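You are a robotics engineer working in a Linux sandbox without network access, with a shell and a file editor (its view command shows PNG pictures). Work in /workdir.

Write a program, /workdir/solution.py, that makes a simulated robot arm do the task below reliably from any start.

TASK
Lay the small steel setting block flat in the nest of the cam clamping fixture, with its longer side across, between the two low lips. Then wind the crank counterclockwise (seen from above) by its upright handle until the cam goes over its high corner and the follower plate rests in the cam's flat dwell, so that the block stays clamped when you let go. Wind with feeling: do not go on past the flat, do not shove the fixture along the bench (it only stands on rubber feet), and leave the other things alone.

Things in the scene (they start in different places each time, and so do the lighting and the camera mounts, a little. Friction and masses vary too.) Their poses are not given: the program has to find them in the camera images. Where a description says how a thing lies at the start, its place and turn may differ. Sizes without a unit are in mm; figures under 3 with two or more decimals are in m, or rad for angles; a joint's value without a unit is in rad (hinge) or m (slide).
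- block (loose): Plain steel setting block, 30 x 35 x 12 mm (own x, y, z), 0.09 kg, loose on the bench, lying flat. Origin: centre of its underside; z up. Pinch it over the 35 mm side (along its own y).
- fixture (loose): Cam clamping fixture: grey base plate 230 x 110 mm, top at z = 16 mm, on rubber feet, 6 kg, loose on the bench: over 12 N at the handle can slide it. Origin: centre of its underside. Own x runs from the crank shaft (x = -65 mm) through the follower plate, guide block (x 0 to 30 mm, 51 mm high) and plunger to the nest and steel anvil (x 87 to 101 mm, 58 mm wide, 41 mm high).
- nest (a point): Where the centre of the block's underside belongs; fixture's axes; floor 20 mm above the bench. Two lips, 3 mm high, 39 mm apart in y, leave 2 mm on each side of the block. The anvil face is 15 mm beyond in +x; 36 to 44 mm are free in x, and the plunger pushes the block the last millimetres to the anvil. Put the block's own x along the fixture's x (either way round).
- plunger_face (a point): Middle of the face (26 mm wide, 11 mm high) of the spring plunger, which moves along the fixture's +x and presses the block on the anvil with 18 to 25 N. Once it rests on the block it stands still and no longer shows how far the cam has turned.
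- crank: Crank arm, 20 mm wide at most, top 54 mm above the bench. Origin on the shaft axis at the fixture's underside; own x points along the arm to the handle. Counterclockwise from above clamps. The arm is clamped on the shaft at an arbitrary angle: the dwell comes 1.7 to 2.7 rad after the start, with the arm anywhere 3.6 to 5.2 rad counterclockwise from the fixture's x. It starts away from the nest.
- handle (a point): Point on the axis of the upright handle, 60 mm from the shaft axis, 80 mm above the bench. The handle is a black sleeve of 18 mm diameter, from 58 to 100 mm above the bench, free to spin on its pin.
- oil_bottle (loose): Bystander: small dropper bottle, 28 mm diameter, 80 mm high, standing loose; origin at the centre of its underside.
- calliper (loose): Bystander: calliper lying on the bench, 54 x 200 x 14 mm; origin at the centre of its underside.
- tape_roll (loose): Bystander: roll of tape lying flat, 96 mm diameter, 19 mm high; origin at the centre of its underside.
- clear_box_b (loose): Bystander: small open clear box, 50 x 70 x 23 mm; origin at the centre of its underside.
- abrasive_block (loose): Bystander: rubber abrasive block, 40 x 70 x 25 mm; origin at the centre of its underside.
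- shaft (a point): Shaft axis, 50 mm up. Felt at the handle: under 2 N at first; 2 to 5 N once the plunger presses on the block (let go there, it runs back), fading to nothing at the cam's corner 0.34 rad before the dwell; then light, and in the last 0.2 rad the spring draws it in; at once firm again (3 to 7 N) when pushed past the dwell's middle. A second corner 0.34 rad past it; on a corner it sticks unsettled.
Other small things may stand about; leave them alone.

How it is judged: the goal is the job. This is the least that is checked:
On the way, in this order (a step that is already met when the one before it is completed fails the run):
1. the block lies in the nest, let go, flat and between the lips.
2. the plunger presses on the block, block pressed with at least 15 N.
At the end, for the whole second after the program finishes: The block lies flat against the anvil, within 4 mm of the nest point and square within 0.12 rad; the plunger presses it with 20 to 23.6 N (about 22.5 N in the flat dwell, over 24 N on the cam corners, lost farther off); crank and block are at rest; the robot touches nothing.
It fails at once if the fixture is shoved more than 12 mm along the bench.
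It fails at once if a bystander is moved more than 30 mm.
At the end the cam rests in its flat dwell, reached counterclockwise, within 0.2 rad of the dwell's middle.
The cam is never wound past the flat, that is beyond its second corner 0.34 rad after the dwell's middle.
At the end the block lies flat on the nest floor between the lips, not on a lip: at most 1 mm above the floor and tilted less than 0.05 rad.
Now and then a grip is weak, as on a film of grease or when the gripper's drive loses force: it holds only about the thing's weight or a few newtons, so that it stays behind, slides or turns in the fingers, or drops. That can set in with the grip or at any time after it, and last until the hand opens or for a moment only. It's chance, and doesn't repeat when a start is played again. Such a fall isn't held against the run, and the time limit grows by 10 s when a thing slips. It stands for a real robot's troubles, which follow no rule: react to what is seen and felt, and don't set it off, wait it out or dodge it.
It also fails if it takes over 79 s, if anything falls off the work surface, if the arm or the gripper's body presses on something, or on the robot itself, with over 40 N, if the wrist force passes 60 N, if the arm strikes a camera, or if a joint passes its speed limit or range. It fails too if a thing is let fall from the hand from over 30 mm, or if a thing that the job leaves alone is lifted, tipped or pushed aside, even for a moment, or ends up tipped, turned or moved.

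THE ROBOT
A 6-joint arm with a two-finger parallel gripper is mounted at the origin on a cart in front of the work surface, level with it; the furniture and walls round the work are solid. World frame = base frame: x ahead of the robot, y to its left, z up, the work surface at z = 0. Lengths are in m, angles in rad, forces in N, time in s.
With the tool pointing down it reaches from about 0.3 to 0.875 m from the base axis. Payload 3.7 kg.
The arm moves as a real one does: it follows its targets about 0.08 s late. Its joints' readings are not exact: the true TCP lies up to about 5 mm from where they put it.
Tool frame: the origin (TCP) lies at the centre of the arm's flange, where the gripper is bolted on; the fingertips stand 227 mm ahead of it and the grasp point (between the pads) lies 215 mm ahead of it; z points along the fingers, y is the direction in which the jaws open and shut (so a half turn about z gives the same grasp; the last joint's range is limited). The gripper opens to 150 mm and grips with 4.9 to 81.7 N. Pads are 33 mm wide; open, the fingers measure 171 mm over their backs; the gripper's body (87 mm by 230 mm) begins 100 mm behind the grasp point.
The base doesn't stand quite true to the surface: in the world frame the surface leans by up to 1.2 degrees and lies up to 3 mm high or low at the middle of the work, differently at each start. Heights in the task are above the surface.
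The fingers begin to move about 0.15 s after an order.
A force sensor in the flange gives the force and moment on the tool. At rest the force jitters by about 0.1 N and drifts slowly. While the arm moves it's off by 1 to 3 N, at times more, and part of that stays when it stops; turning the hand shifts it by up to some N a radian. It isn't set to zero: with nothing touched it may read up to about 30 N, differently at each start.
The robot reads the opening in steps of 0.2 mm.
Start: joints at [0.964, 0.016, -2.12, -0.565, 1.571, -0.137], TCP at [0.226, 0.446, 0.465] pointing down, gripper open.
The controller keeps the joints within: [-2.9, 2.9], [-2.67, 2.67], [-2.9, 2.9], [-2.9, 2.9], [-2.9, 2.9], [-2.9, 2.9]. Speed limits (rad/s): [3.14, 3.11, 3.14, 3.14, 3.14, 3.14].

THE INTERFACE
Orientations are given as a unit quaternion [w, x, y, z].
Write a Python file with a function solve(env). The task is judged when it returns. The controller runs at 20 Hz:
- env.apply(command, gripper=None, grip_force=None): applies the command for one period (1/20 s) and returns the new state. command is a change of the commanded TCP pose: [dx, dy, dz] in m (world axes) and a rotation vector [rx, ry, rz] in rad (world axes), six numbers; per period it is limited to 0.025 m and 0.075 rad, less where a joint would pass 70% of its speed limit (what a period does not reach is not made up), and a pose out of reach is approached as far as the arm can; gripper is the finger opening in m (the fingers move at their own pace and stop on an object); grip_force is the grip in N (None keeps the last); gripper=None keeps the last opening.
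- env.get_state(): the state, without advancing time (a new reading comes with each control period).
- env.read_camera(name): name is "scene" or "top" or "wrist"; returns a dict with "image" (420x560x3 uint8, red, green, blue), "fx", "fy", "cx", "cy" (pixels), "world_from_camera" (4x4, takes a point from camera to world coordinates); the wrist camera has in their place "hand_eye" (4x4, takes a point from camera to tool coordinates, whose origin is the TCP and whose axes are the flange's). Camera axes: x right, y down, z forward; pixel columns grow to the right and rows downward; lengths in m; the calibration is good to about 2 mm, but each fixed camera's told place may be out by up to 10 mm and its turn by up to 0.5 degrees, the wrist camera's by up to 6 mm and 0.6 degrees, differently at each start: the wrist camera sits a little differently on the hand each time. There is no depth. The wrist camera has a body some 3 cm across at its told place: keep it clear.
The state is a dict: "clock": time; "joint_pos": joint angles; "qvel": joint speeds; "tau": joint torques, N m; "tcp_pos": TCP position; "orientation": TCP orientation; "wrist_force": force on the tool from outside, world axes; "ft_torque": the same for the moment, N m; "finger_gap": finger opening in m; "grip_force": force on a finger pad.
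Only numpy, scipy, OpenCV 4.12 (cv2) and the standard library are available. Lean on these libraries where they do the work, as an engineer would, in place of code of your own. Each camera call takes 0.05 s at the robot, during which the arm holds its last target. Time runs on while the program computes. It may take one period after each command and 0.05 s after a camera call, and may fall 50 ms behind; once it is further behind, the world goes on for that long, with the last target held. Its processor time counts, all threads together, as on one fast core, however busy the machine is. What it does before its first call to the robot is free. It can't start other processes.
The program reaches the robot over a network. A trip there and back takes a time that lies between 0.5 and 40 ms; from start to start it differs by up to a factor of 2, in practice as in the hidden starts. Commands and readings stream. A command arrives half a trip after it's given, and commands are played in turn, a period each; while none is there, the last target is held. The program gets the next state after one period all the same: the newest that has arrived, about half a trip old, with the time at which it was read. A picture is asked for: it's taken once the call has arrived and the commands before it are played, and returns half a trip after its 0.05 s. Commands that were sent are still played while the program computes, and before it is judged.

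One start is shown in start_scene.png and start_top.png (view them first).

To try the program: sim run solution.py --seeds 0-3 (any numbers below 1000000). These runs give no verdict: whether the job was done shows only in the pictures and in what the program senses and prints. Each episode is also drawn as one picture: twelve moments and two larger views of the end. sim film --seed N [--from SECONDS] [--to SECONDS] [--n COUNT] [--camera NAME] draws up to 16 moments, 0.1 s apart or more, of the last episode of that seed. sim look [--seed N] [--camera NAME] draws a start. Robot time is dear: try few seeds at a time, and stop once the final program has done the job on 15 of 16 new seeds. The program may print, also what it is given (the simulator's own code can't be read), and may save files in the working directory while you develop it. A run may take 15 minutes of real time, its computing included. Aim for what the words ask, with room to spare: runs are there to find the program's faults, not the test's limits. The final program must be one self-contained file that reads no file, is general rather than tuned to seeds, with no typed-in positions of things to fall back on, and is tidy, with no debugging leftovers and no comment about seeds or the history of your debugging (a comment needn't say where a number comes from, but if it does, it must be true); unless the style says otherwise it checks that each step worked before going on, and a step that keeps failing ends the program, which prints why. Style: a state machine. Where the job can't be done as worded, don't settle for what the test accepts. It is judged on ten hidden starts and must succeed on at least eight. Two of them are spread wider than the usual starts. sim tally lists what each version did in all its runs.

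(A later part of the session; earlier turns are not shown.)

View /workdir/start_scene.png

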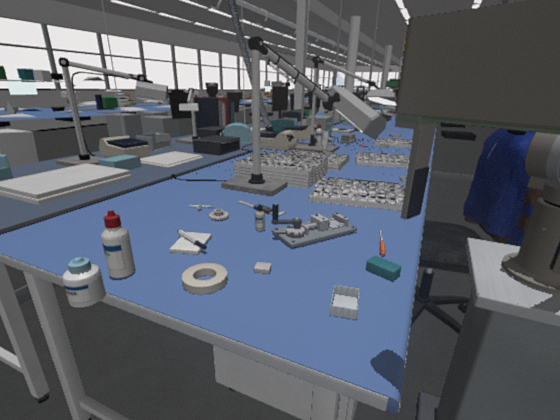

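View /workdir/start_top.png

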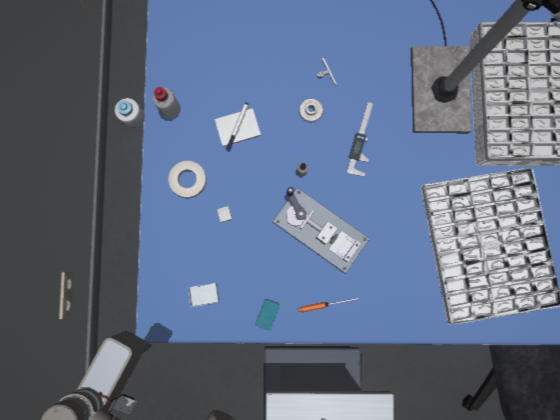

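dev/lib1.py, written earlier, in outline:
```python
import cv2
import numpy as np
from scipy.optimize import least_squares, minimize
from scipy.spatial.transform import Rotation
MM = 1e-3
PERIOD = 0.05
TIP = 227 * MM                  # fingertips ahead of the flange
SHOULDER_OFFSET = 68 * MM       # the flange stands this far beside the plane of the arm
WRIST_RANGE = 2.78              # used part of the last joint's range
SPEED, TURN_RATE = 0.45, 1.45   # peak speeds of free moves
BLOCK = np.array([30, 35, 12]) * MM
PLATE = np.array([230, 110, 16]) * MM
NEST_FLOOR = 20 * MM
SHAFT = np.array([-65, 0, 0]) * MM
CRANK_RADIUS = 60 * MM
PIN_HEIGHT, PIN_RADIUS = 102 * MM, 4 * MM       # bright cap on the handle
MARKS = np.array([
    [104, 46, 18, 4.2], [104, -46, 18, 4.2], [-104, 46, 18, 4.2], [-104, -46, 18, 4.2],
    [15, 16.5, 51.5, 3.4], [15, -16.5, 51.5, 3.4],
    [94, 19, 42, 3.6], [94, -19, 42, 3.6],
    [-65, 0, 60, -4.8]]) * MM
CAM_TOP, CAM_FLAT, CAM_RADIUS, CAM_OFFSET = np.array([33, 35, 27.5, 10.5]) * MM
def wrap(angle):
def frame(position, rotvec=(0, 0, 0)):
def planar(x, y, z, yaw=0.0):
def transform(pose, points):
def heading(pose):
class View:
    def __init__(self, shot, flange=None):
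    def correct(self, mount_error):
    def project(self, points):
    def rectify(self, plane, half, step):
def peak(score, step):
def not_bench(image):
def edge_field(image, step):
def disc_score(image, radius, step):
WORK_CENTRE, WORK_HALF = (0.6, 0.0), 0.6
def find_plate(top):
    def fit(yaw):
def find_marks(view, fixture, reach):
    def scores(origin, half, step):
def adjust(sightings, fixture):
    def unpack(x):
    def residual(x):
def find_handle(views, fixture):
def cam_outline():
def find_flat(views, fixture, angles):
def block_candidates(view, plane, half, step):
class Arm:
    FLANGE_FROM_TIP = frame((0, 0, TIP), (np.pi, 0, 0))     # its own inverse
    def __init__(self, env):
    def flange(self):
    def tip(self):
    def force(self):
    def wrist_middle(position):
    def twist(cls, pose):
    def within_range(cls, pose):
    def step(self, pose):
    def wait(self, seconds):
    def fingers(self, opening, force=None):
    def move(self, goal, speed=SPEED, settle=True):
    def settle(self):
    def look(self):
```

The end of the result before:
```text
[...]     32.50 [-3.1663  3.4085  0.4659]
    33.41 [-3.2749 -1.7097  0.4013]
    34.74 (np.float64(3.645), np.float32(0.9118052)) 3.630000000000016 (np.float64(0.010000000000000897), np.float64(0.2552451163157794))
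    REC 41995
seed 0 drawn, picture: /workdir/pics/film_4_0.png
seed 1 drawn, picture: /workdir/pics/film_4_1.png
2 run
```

```bash
cd /workdir; sed -i "s/key=.*/key='%d'%(abs(r.shots[0]['world_from_camera'][0,3])*1e7%10000)/" dev/rec.py; python3 -c "
import pickle,cv2,numpy as np
d=pickle.load(open('data/r1_41995.pkl','rb'))
ims=[s['image'][...,::-1].copy() for s in d['shots']]; print(len(ims))
for i,m in enumerate(ims): cv2.putText(m,str(i),(5,400),0,1,(0,255,255),2)
sel=[1,2,3,4,15,16,17,18,21]
cv2.imwrite('m.png',np.vstack([np.hstack([ims[j] for j in sel[i*3:i*3+3]]) for i in range(3)]))
z=lambda im,k:cv2.resize(im,None,fx=k,fy=k,interpolation=cv2.INTER_CUBIC)
c=[z(ims[j][170:350,165:345],3) for j in (6,7,8,9,10,11,12,13)]+[z(ims[14][40:220,190:370],3)]
cv2.imwrite('m2.png',np.vstack([np.hstack(c[i*3:i*3+3]) for i in range(3)]))
"
```

View /workdir/m2.png

View /workdir/pics/film_4_0.png

```text
21
Traceback (most recent call last):
  File "<string>", line 7, in <module>
    cv2.imwrite('m.png',np.vstack([np.hstack([ims[j] for j in sel[i*3:i*3+3]]) for i in range(3)]))
                                              ~~~^^^
IndexError: list index out of range
```

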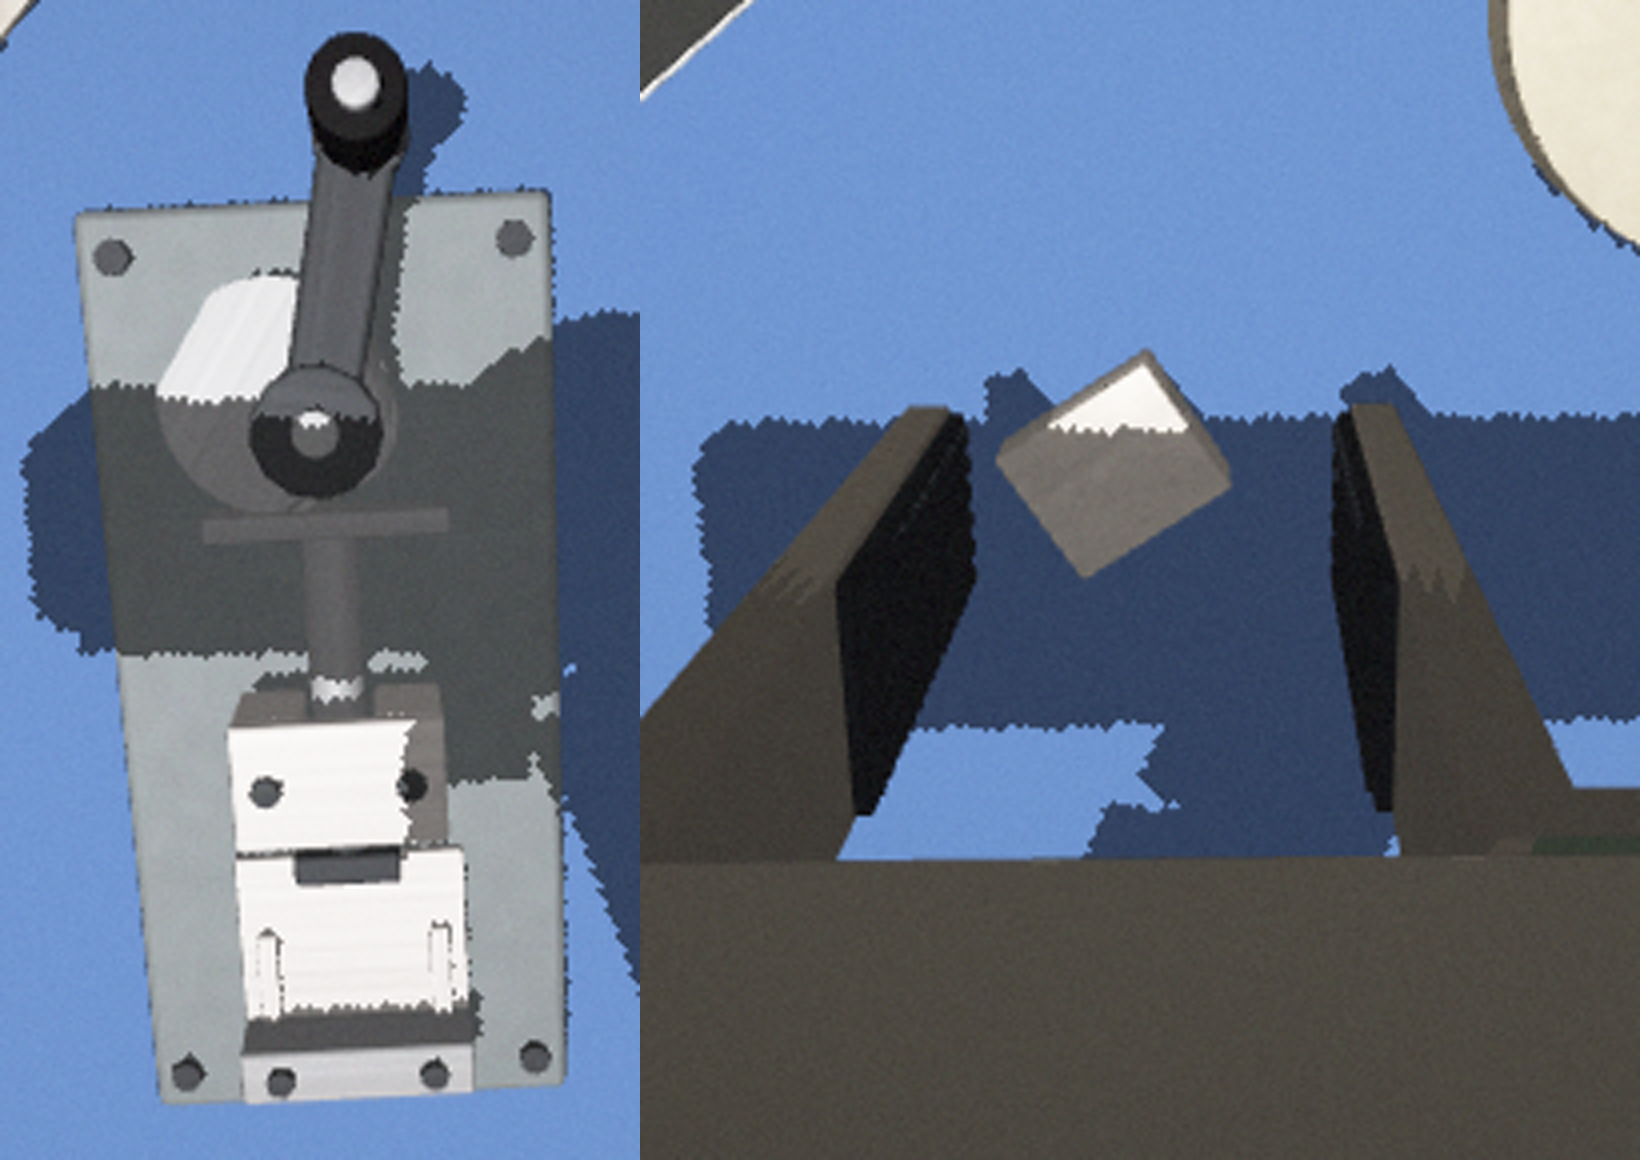

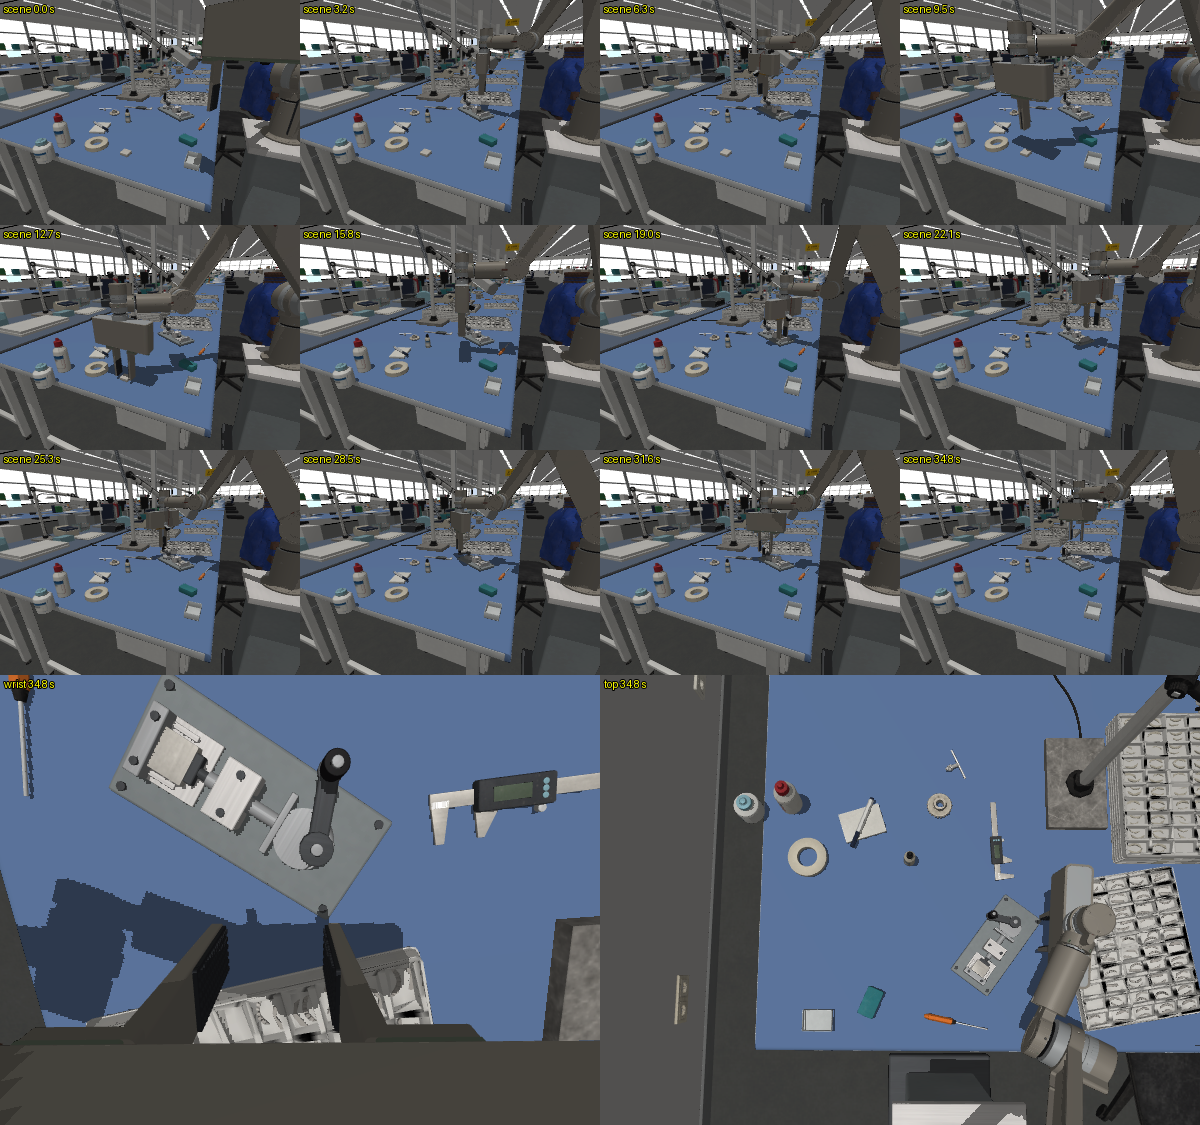

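```bash
cd /workdir; python3 -c "
import pickle,cv2,numpy as np
d=pickle.load(open('data/r1_41995.pkl','rb'))
ims=[s['image'][...,::-1].copy() for s in d['shots']]; print(len(ims))
for i,m in enumerate(ims): cv2.putText(m,str(i),(5,400),0,1,(0,255,255),2)
sel=[1,2,3,4,9,15,16,17,20]
cv2.imwrite('m.png',np.vstack([np.hstack([ims[j] for j in sel[i*3:i*3+3]]) for i in range(3)]))
z=lambda im,k:cv2.resize(im,None,fx=k,fy=k,interpolation=cv2.INTER_CUBIC)
c=[z(ims[j][170:350,165:345],3) for j in (6,7,8,9,10,11,12,13)]+[z(ims[14][40:220,190:370],3)]
cv2.imwrite('m2.png',np.vstack([np.hstack(c[i*3:i*3+3]) for i in range(3)]))
"
```

View /workdir/m2.png

View /workdir/m.png

```text
21
```

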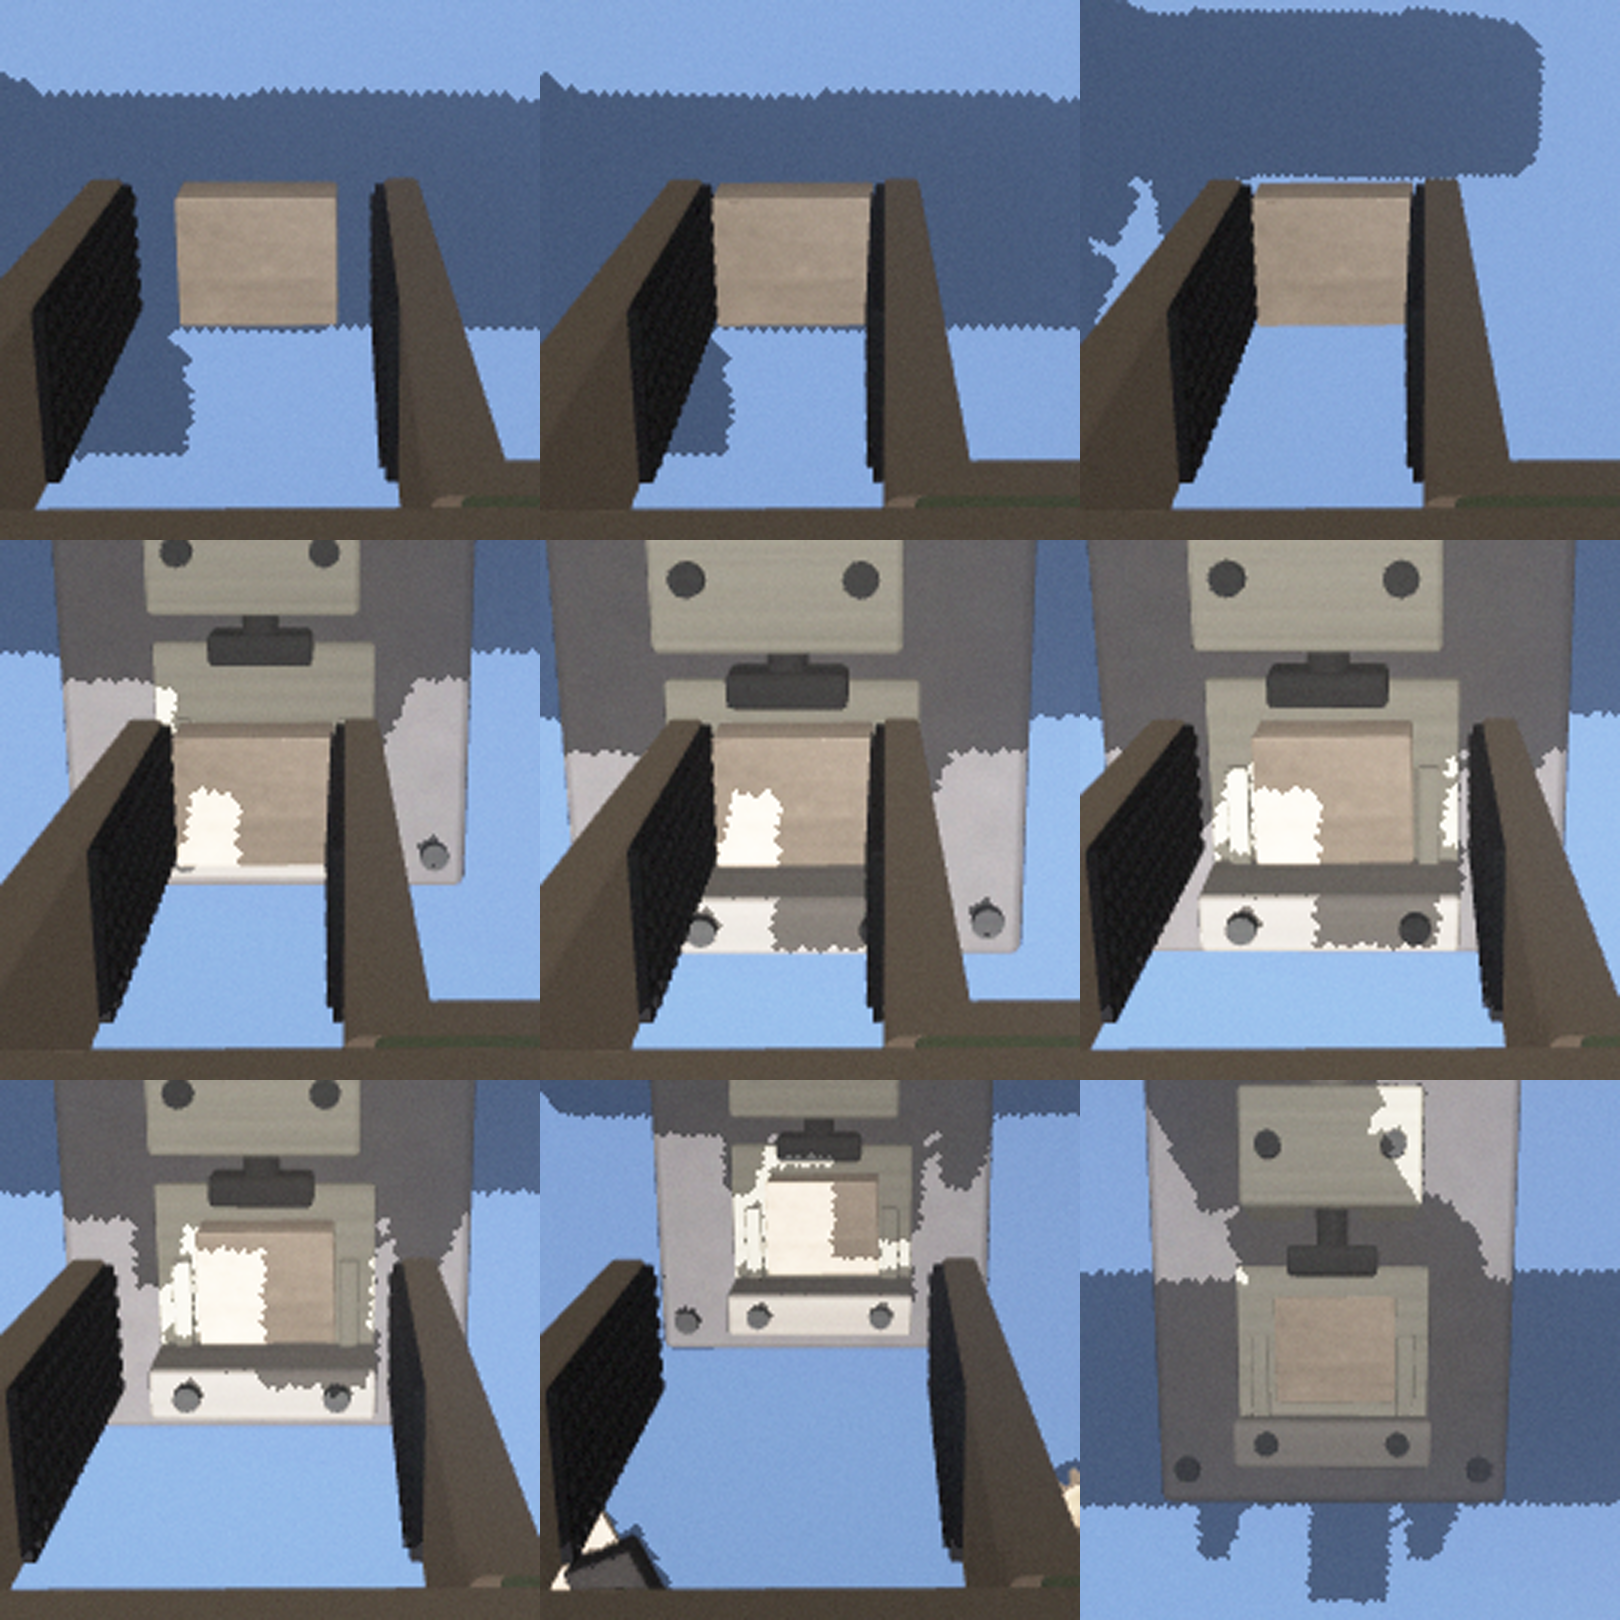

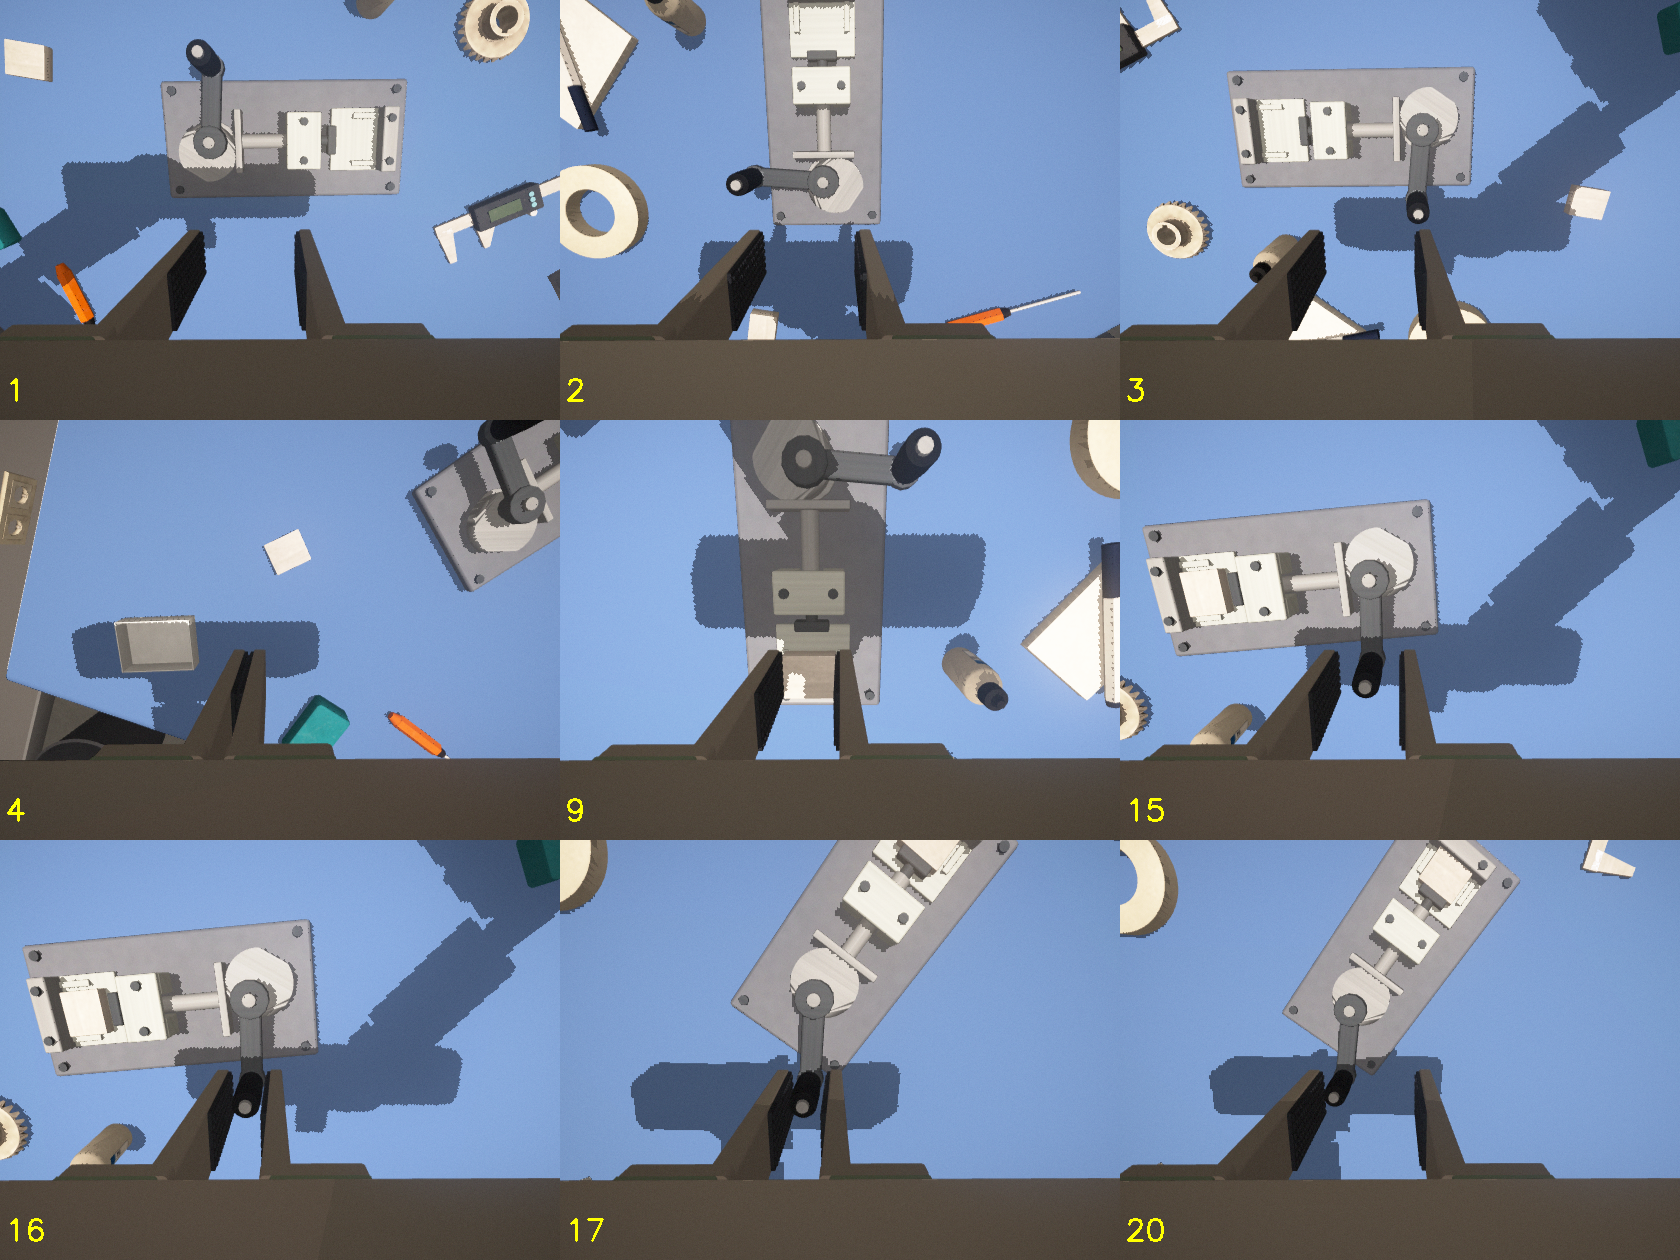

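```bash
cd /workdir; cat > dev/t1.py <<'E'
import sys,pickle,time; sys.path.insert(0,'dev')
from lib1 import *
np.set_printoptions(precision=4,suppress=True,linewidth=150)
def fl(s): return frame(s['tcp_pos'],Rotation.from_quat(np.roll(s['orientation'],-1)).as_rotvec())
d=pickle.load(open('data/r1_41995.pkl','rb')); sh=d['shots']
print(sh[1]['fx'],sh[1]['cx'],sh[1]['cy'],sh[1]['hand_eye'])
F=find_plate(View(sh[0])); V={i:View(s,fl(s['state'])) for i,s in enumerate(sh) if i}
S=[(V[i],find_marks(V[i],F,0.03)) for i in (1,2,3)]; F,M,e=adjust(S,F); print(F[:3,3],M[:3,3],Rotation.from_matrix(M[:3,:3]).as_rotvec(),e)
ids=[1,2,3,9,11,12,13,14,15,16,19,20]
S=[(V[i].correct(M),find_marks(V[i].correct(M),F,0.004)) for i in ids]
F,M,e=adjust(S,F); print(F[:3,3],M[:3,3],Rotation.from_matrix(M[:3,:3]).as_rotvec(),e)
def res(x,use):
    x=x*use
    P=F@frame(x[6:9],x[9:12]); m=frame(x[:3],x[3:6]); K=MARKS[:,:3].copy(); a=x[16:]
    K[:4,0]+=np.sign(K[:4,0])*a[0]; K[:4,1]+=np.sign(K[:4,1])*a[1]; K[4:6]+=[[a[2],a[3],a[4]],[a[2],-a[3],a[4]]]; K[6:8]+=[[0,a[5],a[6]],[0,-a[5],a[6]]]; K[8,2]+=a[7]
    o=[]
    for v,mk in S:
        u=(v.correct(m).project(transform(P,K[list(mk)]))-v.centre)/v.focal
        u=u*(1+x[12]+x[13]*(u**2).sum(1,keepdims=True))+x[14:16]
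        o.append(u*v.focal+v.centre-list(mk.values()))
    return o
for name,idx in [('base',[]),('geo',range(16,24)),('f',[12]),('k',[13]),('fk',[12,13]),('geo+fk',[12,13,*range(16,24)]),('all',range(12,24))]:
    use=np.zeros(24); use[:12]=1; use[list(idx)]=1
    r=least_squares(lambda x:np.r_[np.concatenate(res(x,use)).ravel(),x[:3]*100,x*0.1],np.zeros(24),loss='soft_l1',f_scale=0.4,x_scale=0.01)
    print(name,r.cost.round(2),r.x[:6],r.x[12:16],(r.x[16:]*1e3).round(2))
    if name in('base','geo+fk'):
        for i,(v,mk),o in zip(ids,S,res(r.x,use)): print('  ',i,' '.join('%d:%.1f,%.1f'%(k,*e) for k,e in zip(mk,o)))
L=d['log']
for s in L:
    if 10.6<s['clock']<11.7 or 17.3<s['clock']<18.4: print('%.2f'%s['clock'],s['tcp_pos'],s['wrist_force'],s['cmd'][2].round(4))
E
python3 dev/t1.py
```

```text
325.0830744166154 280.47502386341466 208.61020086029424 [[ 0.0006 -0.9698 -0.244   0.0787]
 [ 1.      0.0006  0.0001  0.0161]
 [ 0.0001 -0.244   0.9698  0.0193]
 [ 0.      0.      0.      1.    ]]
[ 0.6553  0.0725 -0.0034] [ 0.0041 -0.0027 -0.0007] [0.002  0.0043 0.0009] 0.3219693317658335
[ 0.6554  0.0723 -0.0066] [ 0.0045 -0.0047  0.0023] [-0.001   0.0037  0.0003] 0.4811704385690678
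base 9.63 [ 0.0044 -0.0047  0.0023 -0.001   0.0038  0.0003] [0. 0. 0. 0.] [0. 0. 0. 0. 0. 0. 0. 0.]
   1 0:-0.3,0.5 1:-0.2,0.1 2:0.0,0.7 3:0.0,0.1 4:0.2,0.9 5:0.1,0.8 6:0.4,0.7 7:0.2,0.8 8:0.1,0.6
   2 2:-0.4,-0.1 3:-0.5,0.2 4:-0.5,0.1 5:-0.5,-0.1 8:-0.1,0.4
   3 0:0.2,0.2 1:-0.0,0.3 2:-0.3,-0.1 3:0.0,0.0 4:-0.5,0.0 5:-0.5,0.3 6:-0.8,0.1 7:-0.8,-0.1 8:0.2,0.2
   9 0:-0.2,-1.3 4:-0.2,-0.4 5:-0.2,-0.5 8:0.2,0.4
   11 4:-0.2,-0.7 5:0.1,-0.7 6:0.0,-0.8 7:-0.2,-0.4 8:0.2,0.3
   12 4:-0.1,-0.4 5:0.1,-0.5 6:-0.2,-0.1 7:-0.1,0.1 8:0.2,0.4
   13 1:0.2,-0.4 3:0.0,-0.1 4:-0.3,-0.3 5:-0.3,-0.3 6:-0.3,0.2 7:-0.5,0.1 8:-0.3,0.1
   14 0:-0.0,-0.6 1:0.6,-0.5 4:0.2,0.1 5:0.2,-0.2 6:0.1,-0.4 7:0.4,-0.2
   15 0:1.1,-0.2 1:1.0,0.2 3:0.0,-0.0 4:-0.1,0.2 5:-0.1,0.3 6:-0.6,0.3 7:-0.7,0.2 8:1.2,-0.3
   16 0:1.1,-0.2 1:1.0,0.2 3:0.0,-0.0 4:-0.2,0.2 5:-0.4,0.3 6:-0.6,0.3 7:-1.0,0.2 8:0.9,0.0
   19 1:-0.1,-0.1 2:-0.0,0.0 4:0.4,-0.0 5:0.4,0.0 7:0.8,-0.5 8:-0.2,0.6
   20 1:0.2,-0.1 2:0.1,-0.1 3:0.1,-0.5 4:0.5,-0.2 5:0.3,-0.3 7:0.9,-0.6 8:0.2,0.0
geo 6.74 [ 0.0043 -0.0052  0.0042 -0.0012  0.0044  0.0002] [0. 0. 0. 0.] [ 0.15  0.07 -0.16  0.08 -0.93  0.03 -1.44  1.34]
f 9.62 [ 0.0044 -0.0047  0.0025 -0.0014  0.0039  0.0002] [-0.0013  0.      0.      0.    ] [0. 0. 0. 0. 0. 0. 0. 0.]
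k 9.61 [ 0.0044 -0.0047  0.0023 -0.0013  0.0039  0.0002] [ 0.     -0.0016  0.      0.    ] [0. 0. 0. 0. 0. 0. 0. 0.]
fk 9.6 [ 0.0044 -0.0048  0.0025 -0.0017  0.004   0.0001] [-0.0015 -0.0017  0.      0.    ] [0. 0. 0. 0. 0. 0. 0. 0.]
geo+fk 6.23 [ 0.0041 -0.006   0.007  -0.0046  0.0053 -0.0006] [-0.0128 -0.0068  0.      0.    ] [ 0.17  0.06 -0.17  0.07 -1.85  0.01 -1.76 -0.02]
   1 0:0.2,0.6 1:-0.0,0.2 2:-0.1,0.5 3:-0.1,0.1 4:0.1,0.8 5:0.0,0.8 6:0.1,0.9 7:-0.2,0.8 8:0.2,0.6
   2 2:-0.7,-0.2 3:-0.7,0.1 4:-0.5,0.1 5:-0.4,-0.1 8:-0.2,0.2
   3 0:-0.4,0.3 1:-0.6,0.2 2:-0.5,0.1 3:-0.0,0.0 4:-0.4,-0.0 5:-0.4,0.2 6:-0.4,-0.0 7:-0.4,-0.1 8:-0.1,0.2
   9 0:-0.1,-0.4 4:-0.0,-0.2 5:-0.2,-0.4 8:0.1,0.2
   11 4:0.0,-0.3 5:0.1,-0.4 6:0.0,-0.6 7:-0.0,-0.3 8:-0.1,-0.5
   12 4:0.0,-0.2 5:0.1,-0.3 6:-0.3,-0.1 7:0.0,-0.0 8:0.1,0.2
   13 1:0.1,-0.1 3:-0.1,-0.2 4:-0.3,-0.3 5:-0.3,-0.4 6:-0.5,-0.1 7:-0.4,-0.2 8:-0.4,0.2
   14 0:0.0,-0.1 1:0.4,-0.1 4:0.4,0.5 5:0.3,0.2 6:0.1,-0.1 7:0.4,0.0
   15 0:0.4,0.1 1:0.1,0.3 3:-0.0,-0.2 4:0.0,0.1 5:0.0,0.1 6:0.1,0.1 7:0.1,0.2 8:0.5,-0.0
   16 0:0.4,0.1 1:0.1,0.3 3:-0.0,-0.2 4:0.0,0.1 5:-0.3,0.1 6:0.1,0.1 7:-0.2,0.2 8:0.3,0.3
   19 1:0.3,-0.3 2:-0.3,-0.1 4:0.4,0.0 5:0.3,0.2 7:0.6,0.1 8:-0.1,0.4
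   20 1:0.6,-0.4 2:-0.2,-0.3 3:0.1,-0.5 4:0.5,-0.3 5:0.3,-0.3 7:0.8,-0.4 8:0.2,-0.1
all 5.12 [ 0.0043 -0.0059  0.0059  0.0065  0.0038  0.0011] [-0.0131 -0.0017 -0.0001 -0.0127] [ 0.29  0.13 -0.2   0.08 -1.67 -0.   -1.81  0.85]
10.61 [0.507  0.2643 0.2478] [ 0.6591 -4.253  -2.0133] -0.0006
10.66 [0.5069 0.2643 0.2471] [ 0.1567 -4.3942 -1.5392] -0.0006
10.71 [0.5068 0.2642 0.2464] [ 0.2816 -4.5639 -1.6842] -0.0006
10.76 [0.5067 0.2642 0.2457] [ 0.0186 -4.6529 -1.9515] -0.0006
10.81 [0.5067 0.2642 0.2451] [ 0.1837 -4.6331 -1.634 ] -0.0006
10.86 [0.5067 0.2642 0.2445] [ 0.6292 -4.102  -1.3127] -0.0006
10.91 [0.5066 0.2642 0.2439] [ 0.6478 -4.3317 -1.5279] -0.0006
10.96 [0.5066 0.2642 0.2432] [ 0.4876 -4.1725 -1.4805] -0.0006
11.01 [0.5066 0.2642 0.2426] [ 0.3073 -4.4754 -1.7735] -0.0006
11.06 [0.5066 0.2642 0.242 ] [ 0.2887 -4.1313 -1.6595] -0.0006
11.11 [0.5065 0.2642 0.2414] [ 0.3615 -4.0916 -1.8202] -0.0006
11.16 [0.5065 0.2642 0.2408] [ 0.4286 -4.44   -2.108 ] -0.0006
11.21 [0.5065 0.2642 0.2402] [ 0.1386 -4.7392 -1.4562] -0.0006
11.26 [0.5065 0.2642 0.2396] [ 0.2442 -4.7173 -1.6475] -0.0006
11.31 [0.5065 0.2642 0.239 ] [ 0.0283 -4.7752 -1.8206] -0.0006
11.36 [0.5065 0.2642 0.2387] [-1.6765 -5.4033  7.8914] -0.0006
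11.41 [0.5066 0.2643 0.2387] [-2.2225 -5.7989  9.4456] 0.0025
11.46 [0.5066 0.2643 0.2389] [ 1.4633 -4.2753 -0.4648] 0.0025
11.51 [0.5063 0.2642 0.2394] [ 0.5794 -5.0691 -2.4357] 0.0
11.56 [0.5063 0.2641 0.2407] [ 0.088  -4.5044 -1.7178] 0.0
11.61 [0.5063 0.2641 0.2418] [-0.0875 -4.3743 -1.8097] 0.0
11.66 [0.5063 0.2641 0.242 ] [ 0.2021 -4.7201 -1.9023] 0.0
17.32 [0.7176 0.0353 0.2555] [ 1.2172  0.4033 -2.4001] -0.0006
17.37 [0.7176 0.0353 0.2556] [ 1.493   0.1388 -2.9701] -0.0006
17.42 [0.7177 0.0352 0.2558] [ 1.1767  0.3397 -2.4708] -0.0006
17.47 [0.7178 0.0352 0.2558] [ 1.4426  0.2922 -2.1787] -0.0006
17.52 [0.7178 0.0352 0.2552] [ 1.5715 -0.0116 -2.4879] -0.0006
17.57 [0.7179 0.0352 0.2544] [ 1.126   0.2057 -2.3974] -0.0006
17.62 [0.7179 0.0352 0.2536] [ 1.1558  0.4325 -2.6479] -0.0006
17.67 [0.7179 0.0352 0.2528] [ 1.1671  0.1998 -2.5941] -0.0006
17.72 [0.7179 0.0352 0.2519] [ 1.5231  0.7189 -2.8489] -0.0006
17.77 [0.7178 0.0352 0.2511] [ 1.0525  0.5224 -2.4948] -0.0006
17.82 [0.7177 0.0352 0.2503] [ 1.3115  0.5633 -2.5299] -0.0006
17.87 [0.7177 0.0352 0.2496] [ 1.9702  0.6015 -2.0471] -0.0006
17.92 [0.7176 0.0352 0.2489] [ 1.8447  0.4985 -2.2706] -0.0006
17.97 [0.7177 0.0353 0.2486] [0.174  0.6447 4.2943] -0.0006
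18.02 [0.7178 0.0352 0.2486] [-0.3786  0.4122  5.5256] 0.0013
18.07 [0.7178 0.0352 0.2486] [-0.2932  0.5815  4.8485] 0.0013
18.12 [0.7177 0.0352 0.2487] [ 1.8536 -0.1763 -0.7049] 0.0
18.17 [0.7176 0.0352 0.2487] [ 1.3876 -0.2174 -0.9152] 0.0
18.22 [0.7176 0.0352 0.2487] [ 1.5815 -0.3406 -1.0891] 0.0
18.27 [0.7176 0.0353 0.2487] [ 1.6345 -0.4354 -1.5523] 0.0
18.38 [0.7175 0.0353 0.2488] [ 1.3931 -0.4957 -1.9532] 0.0
```

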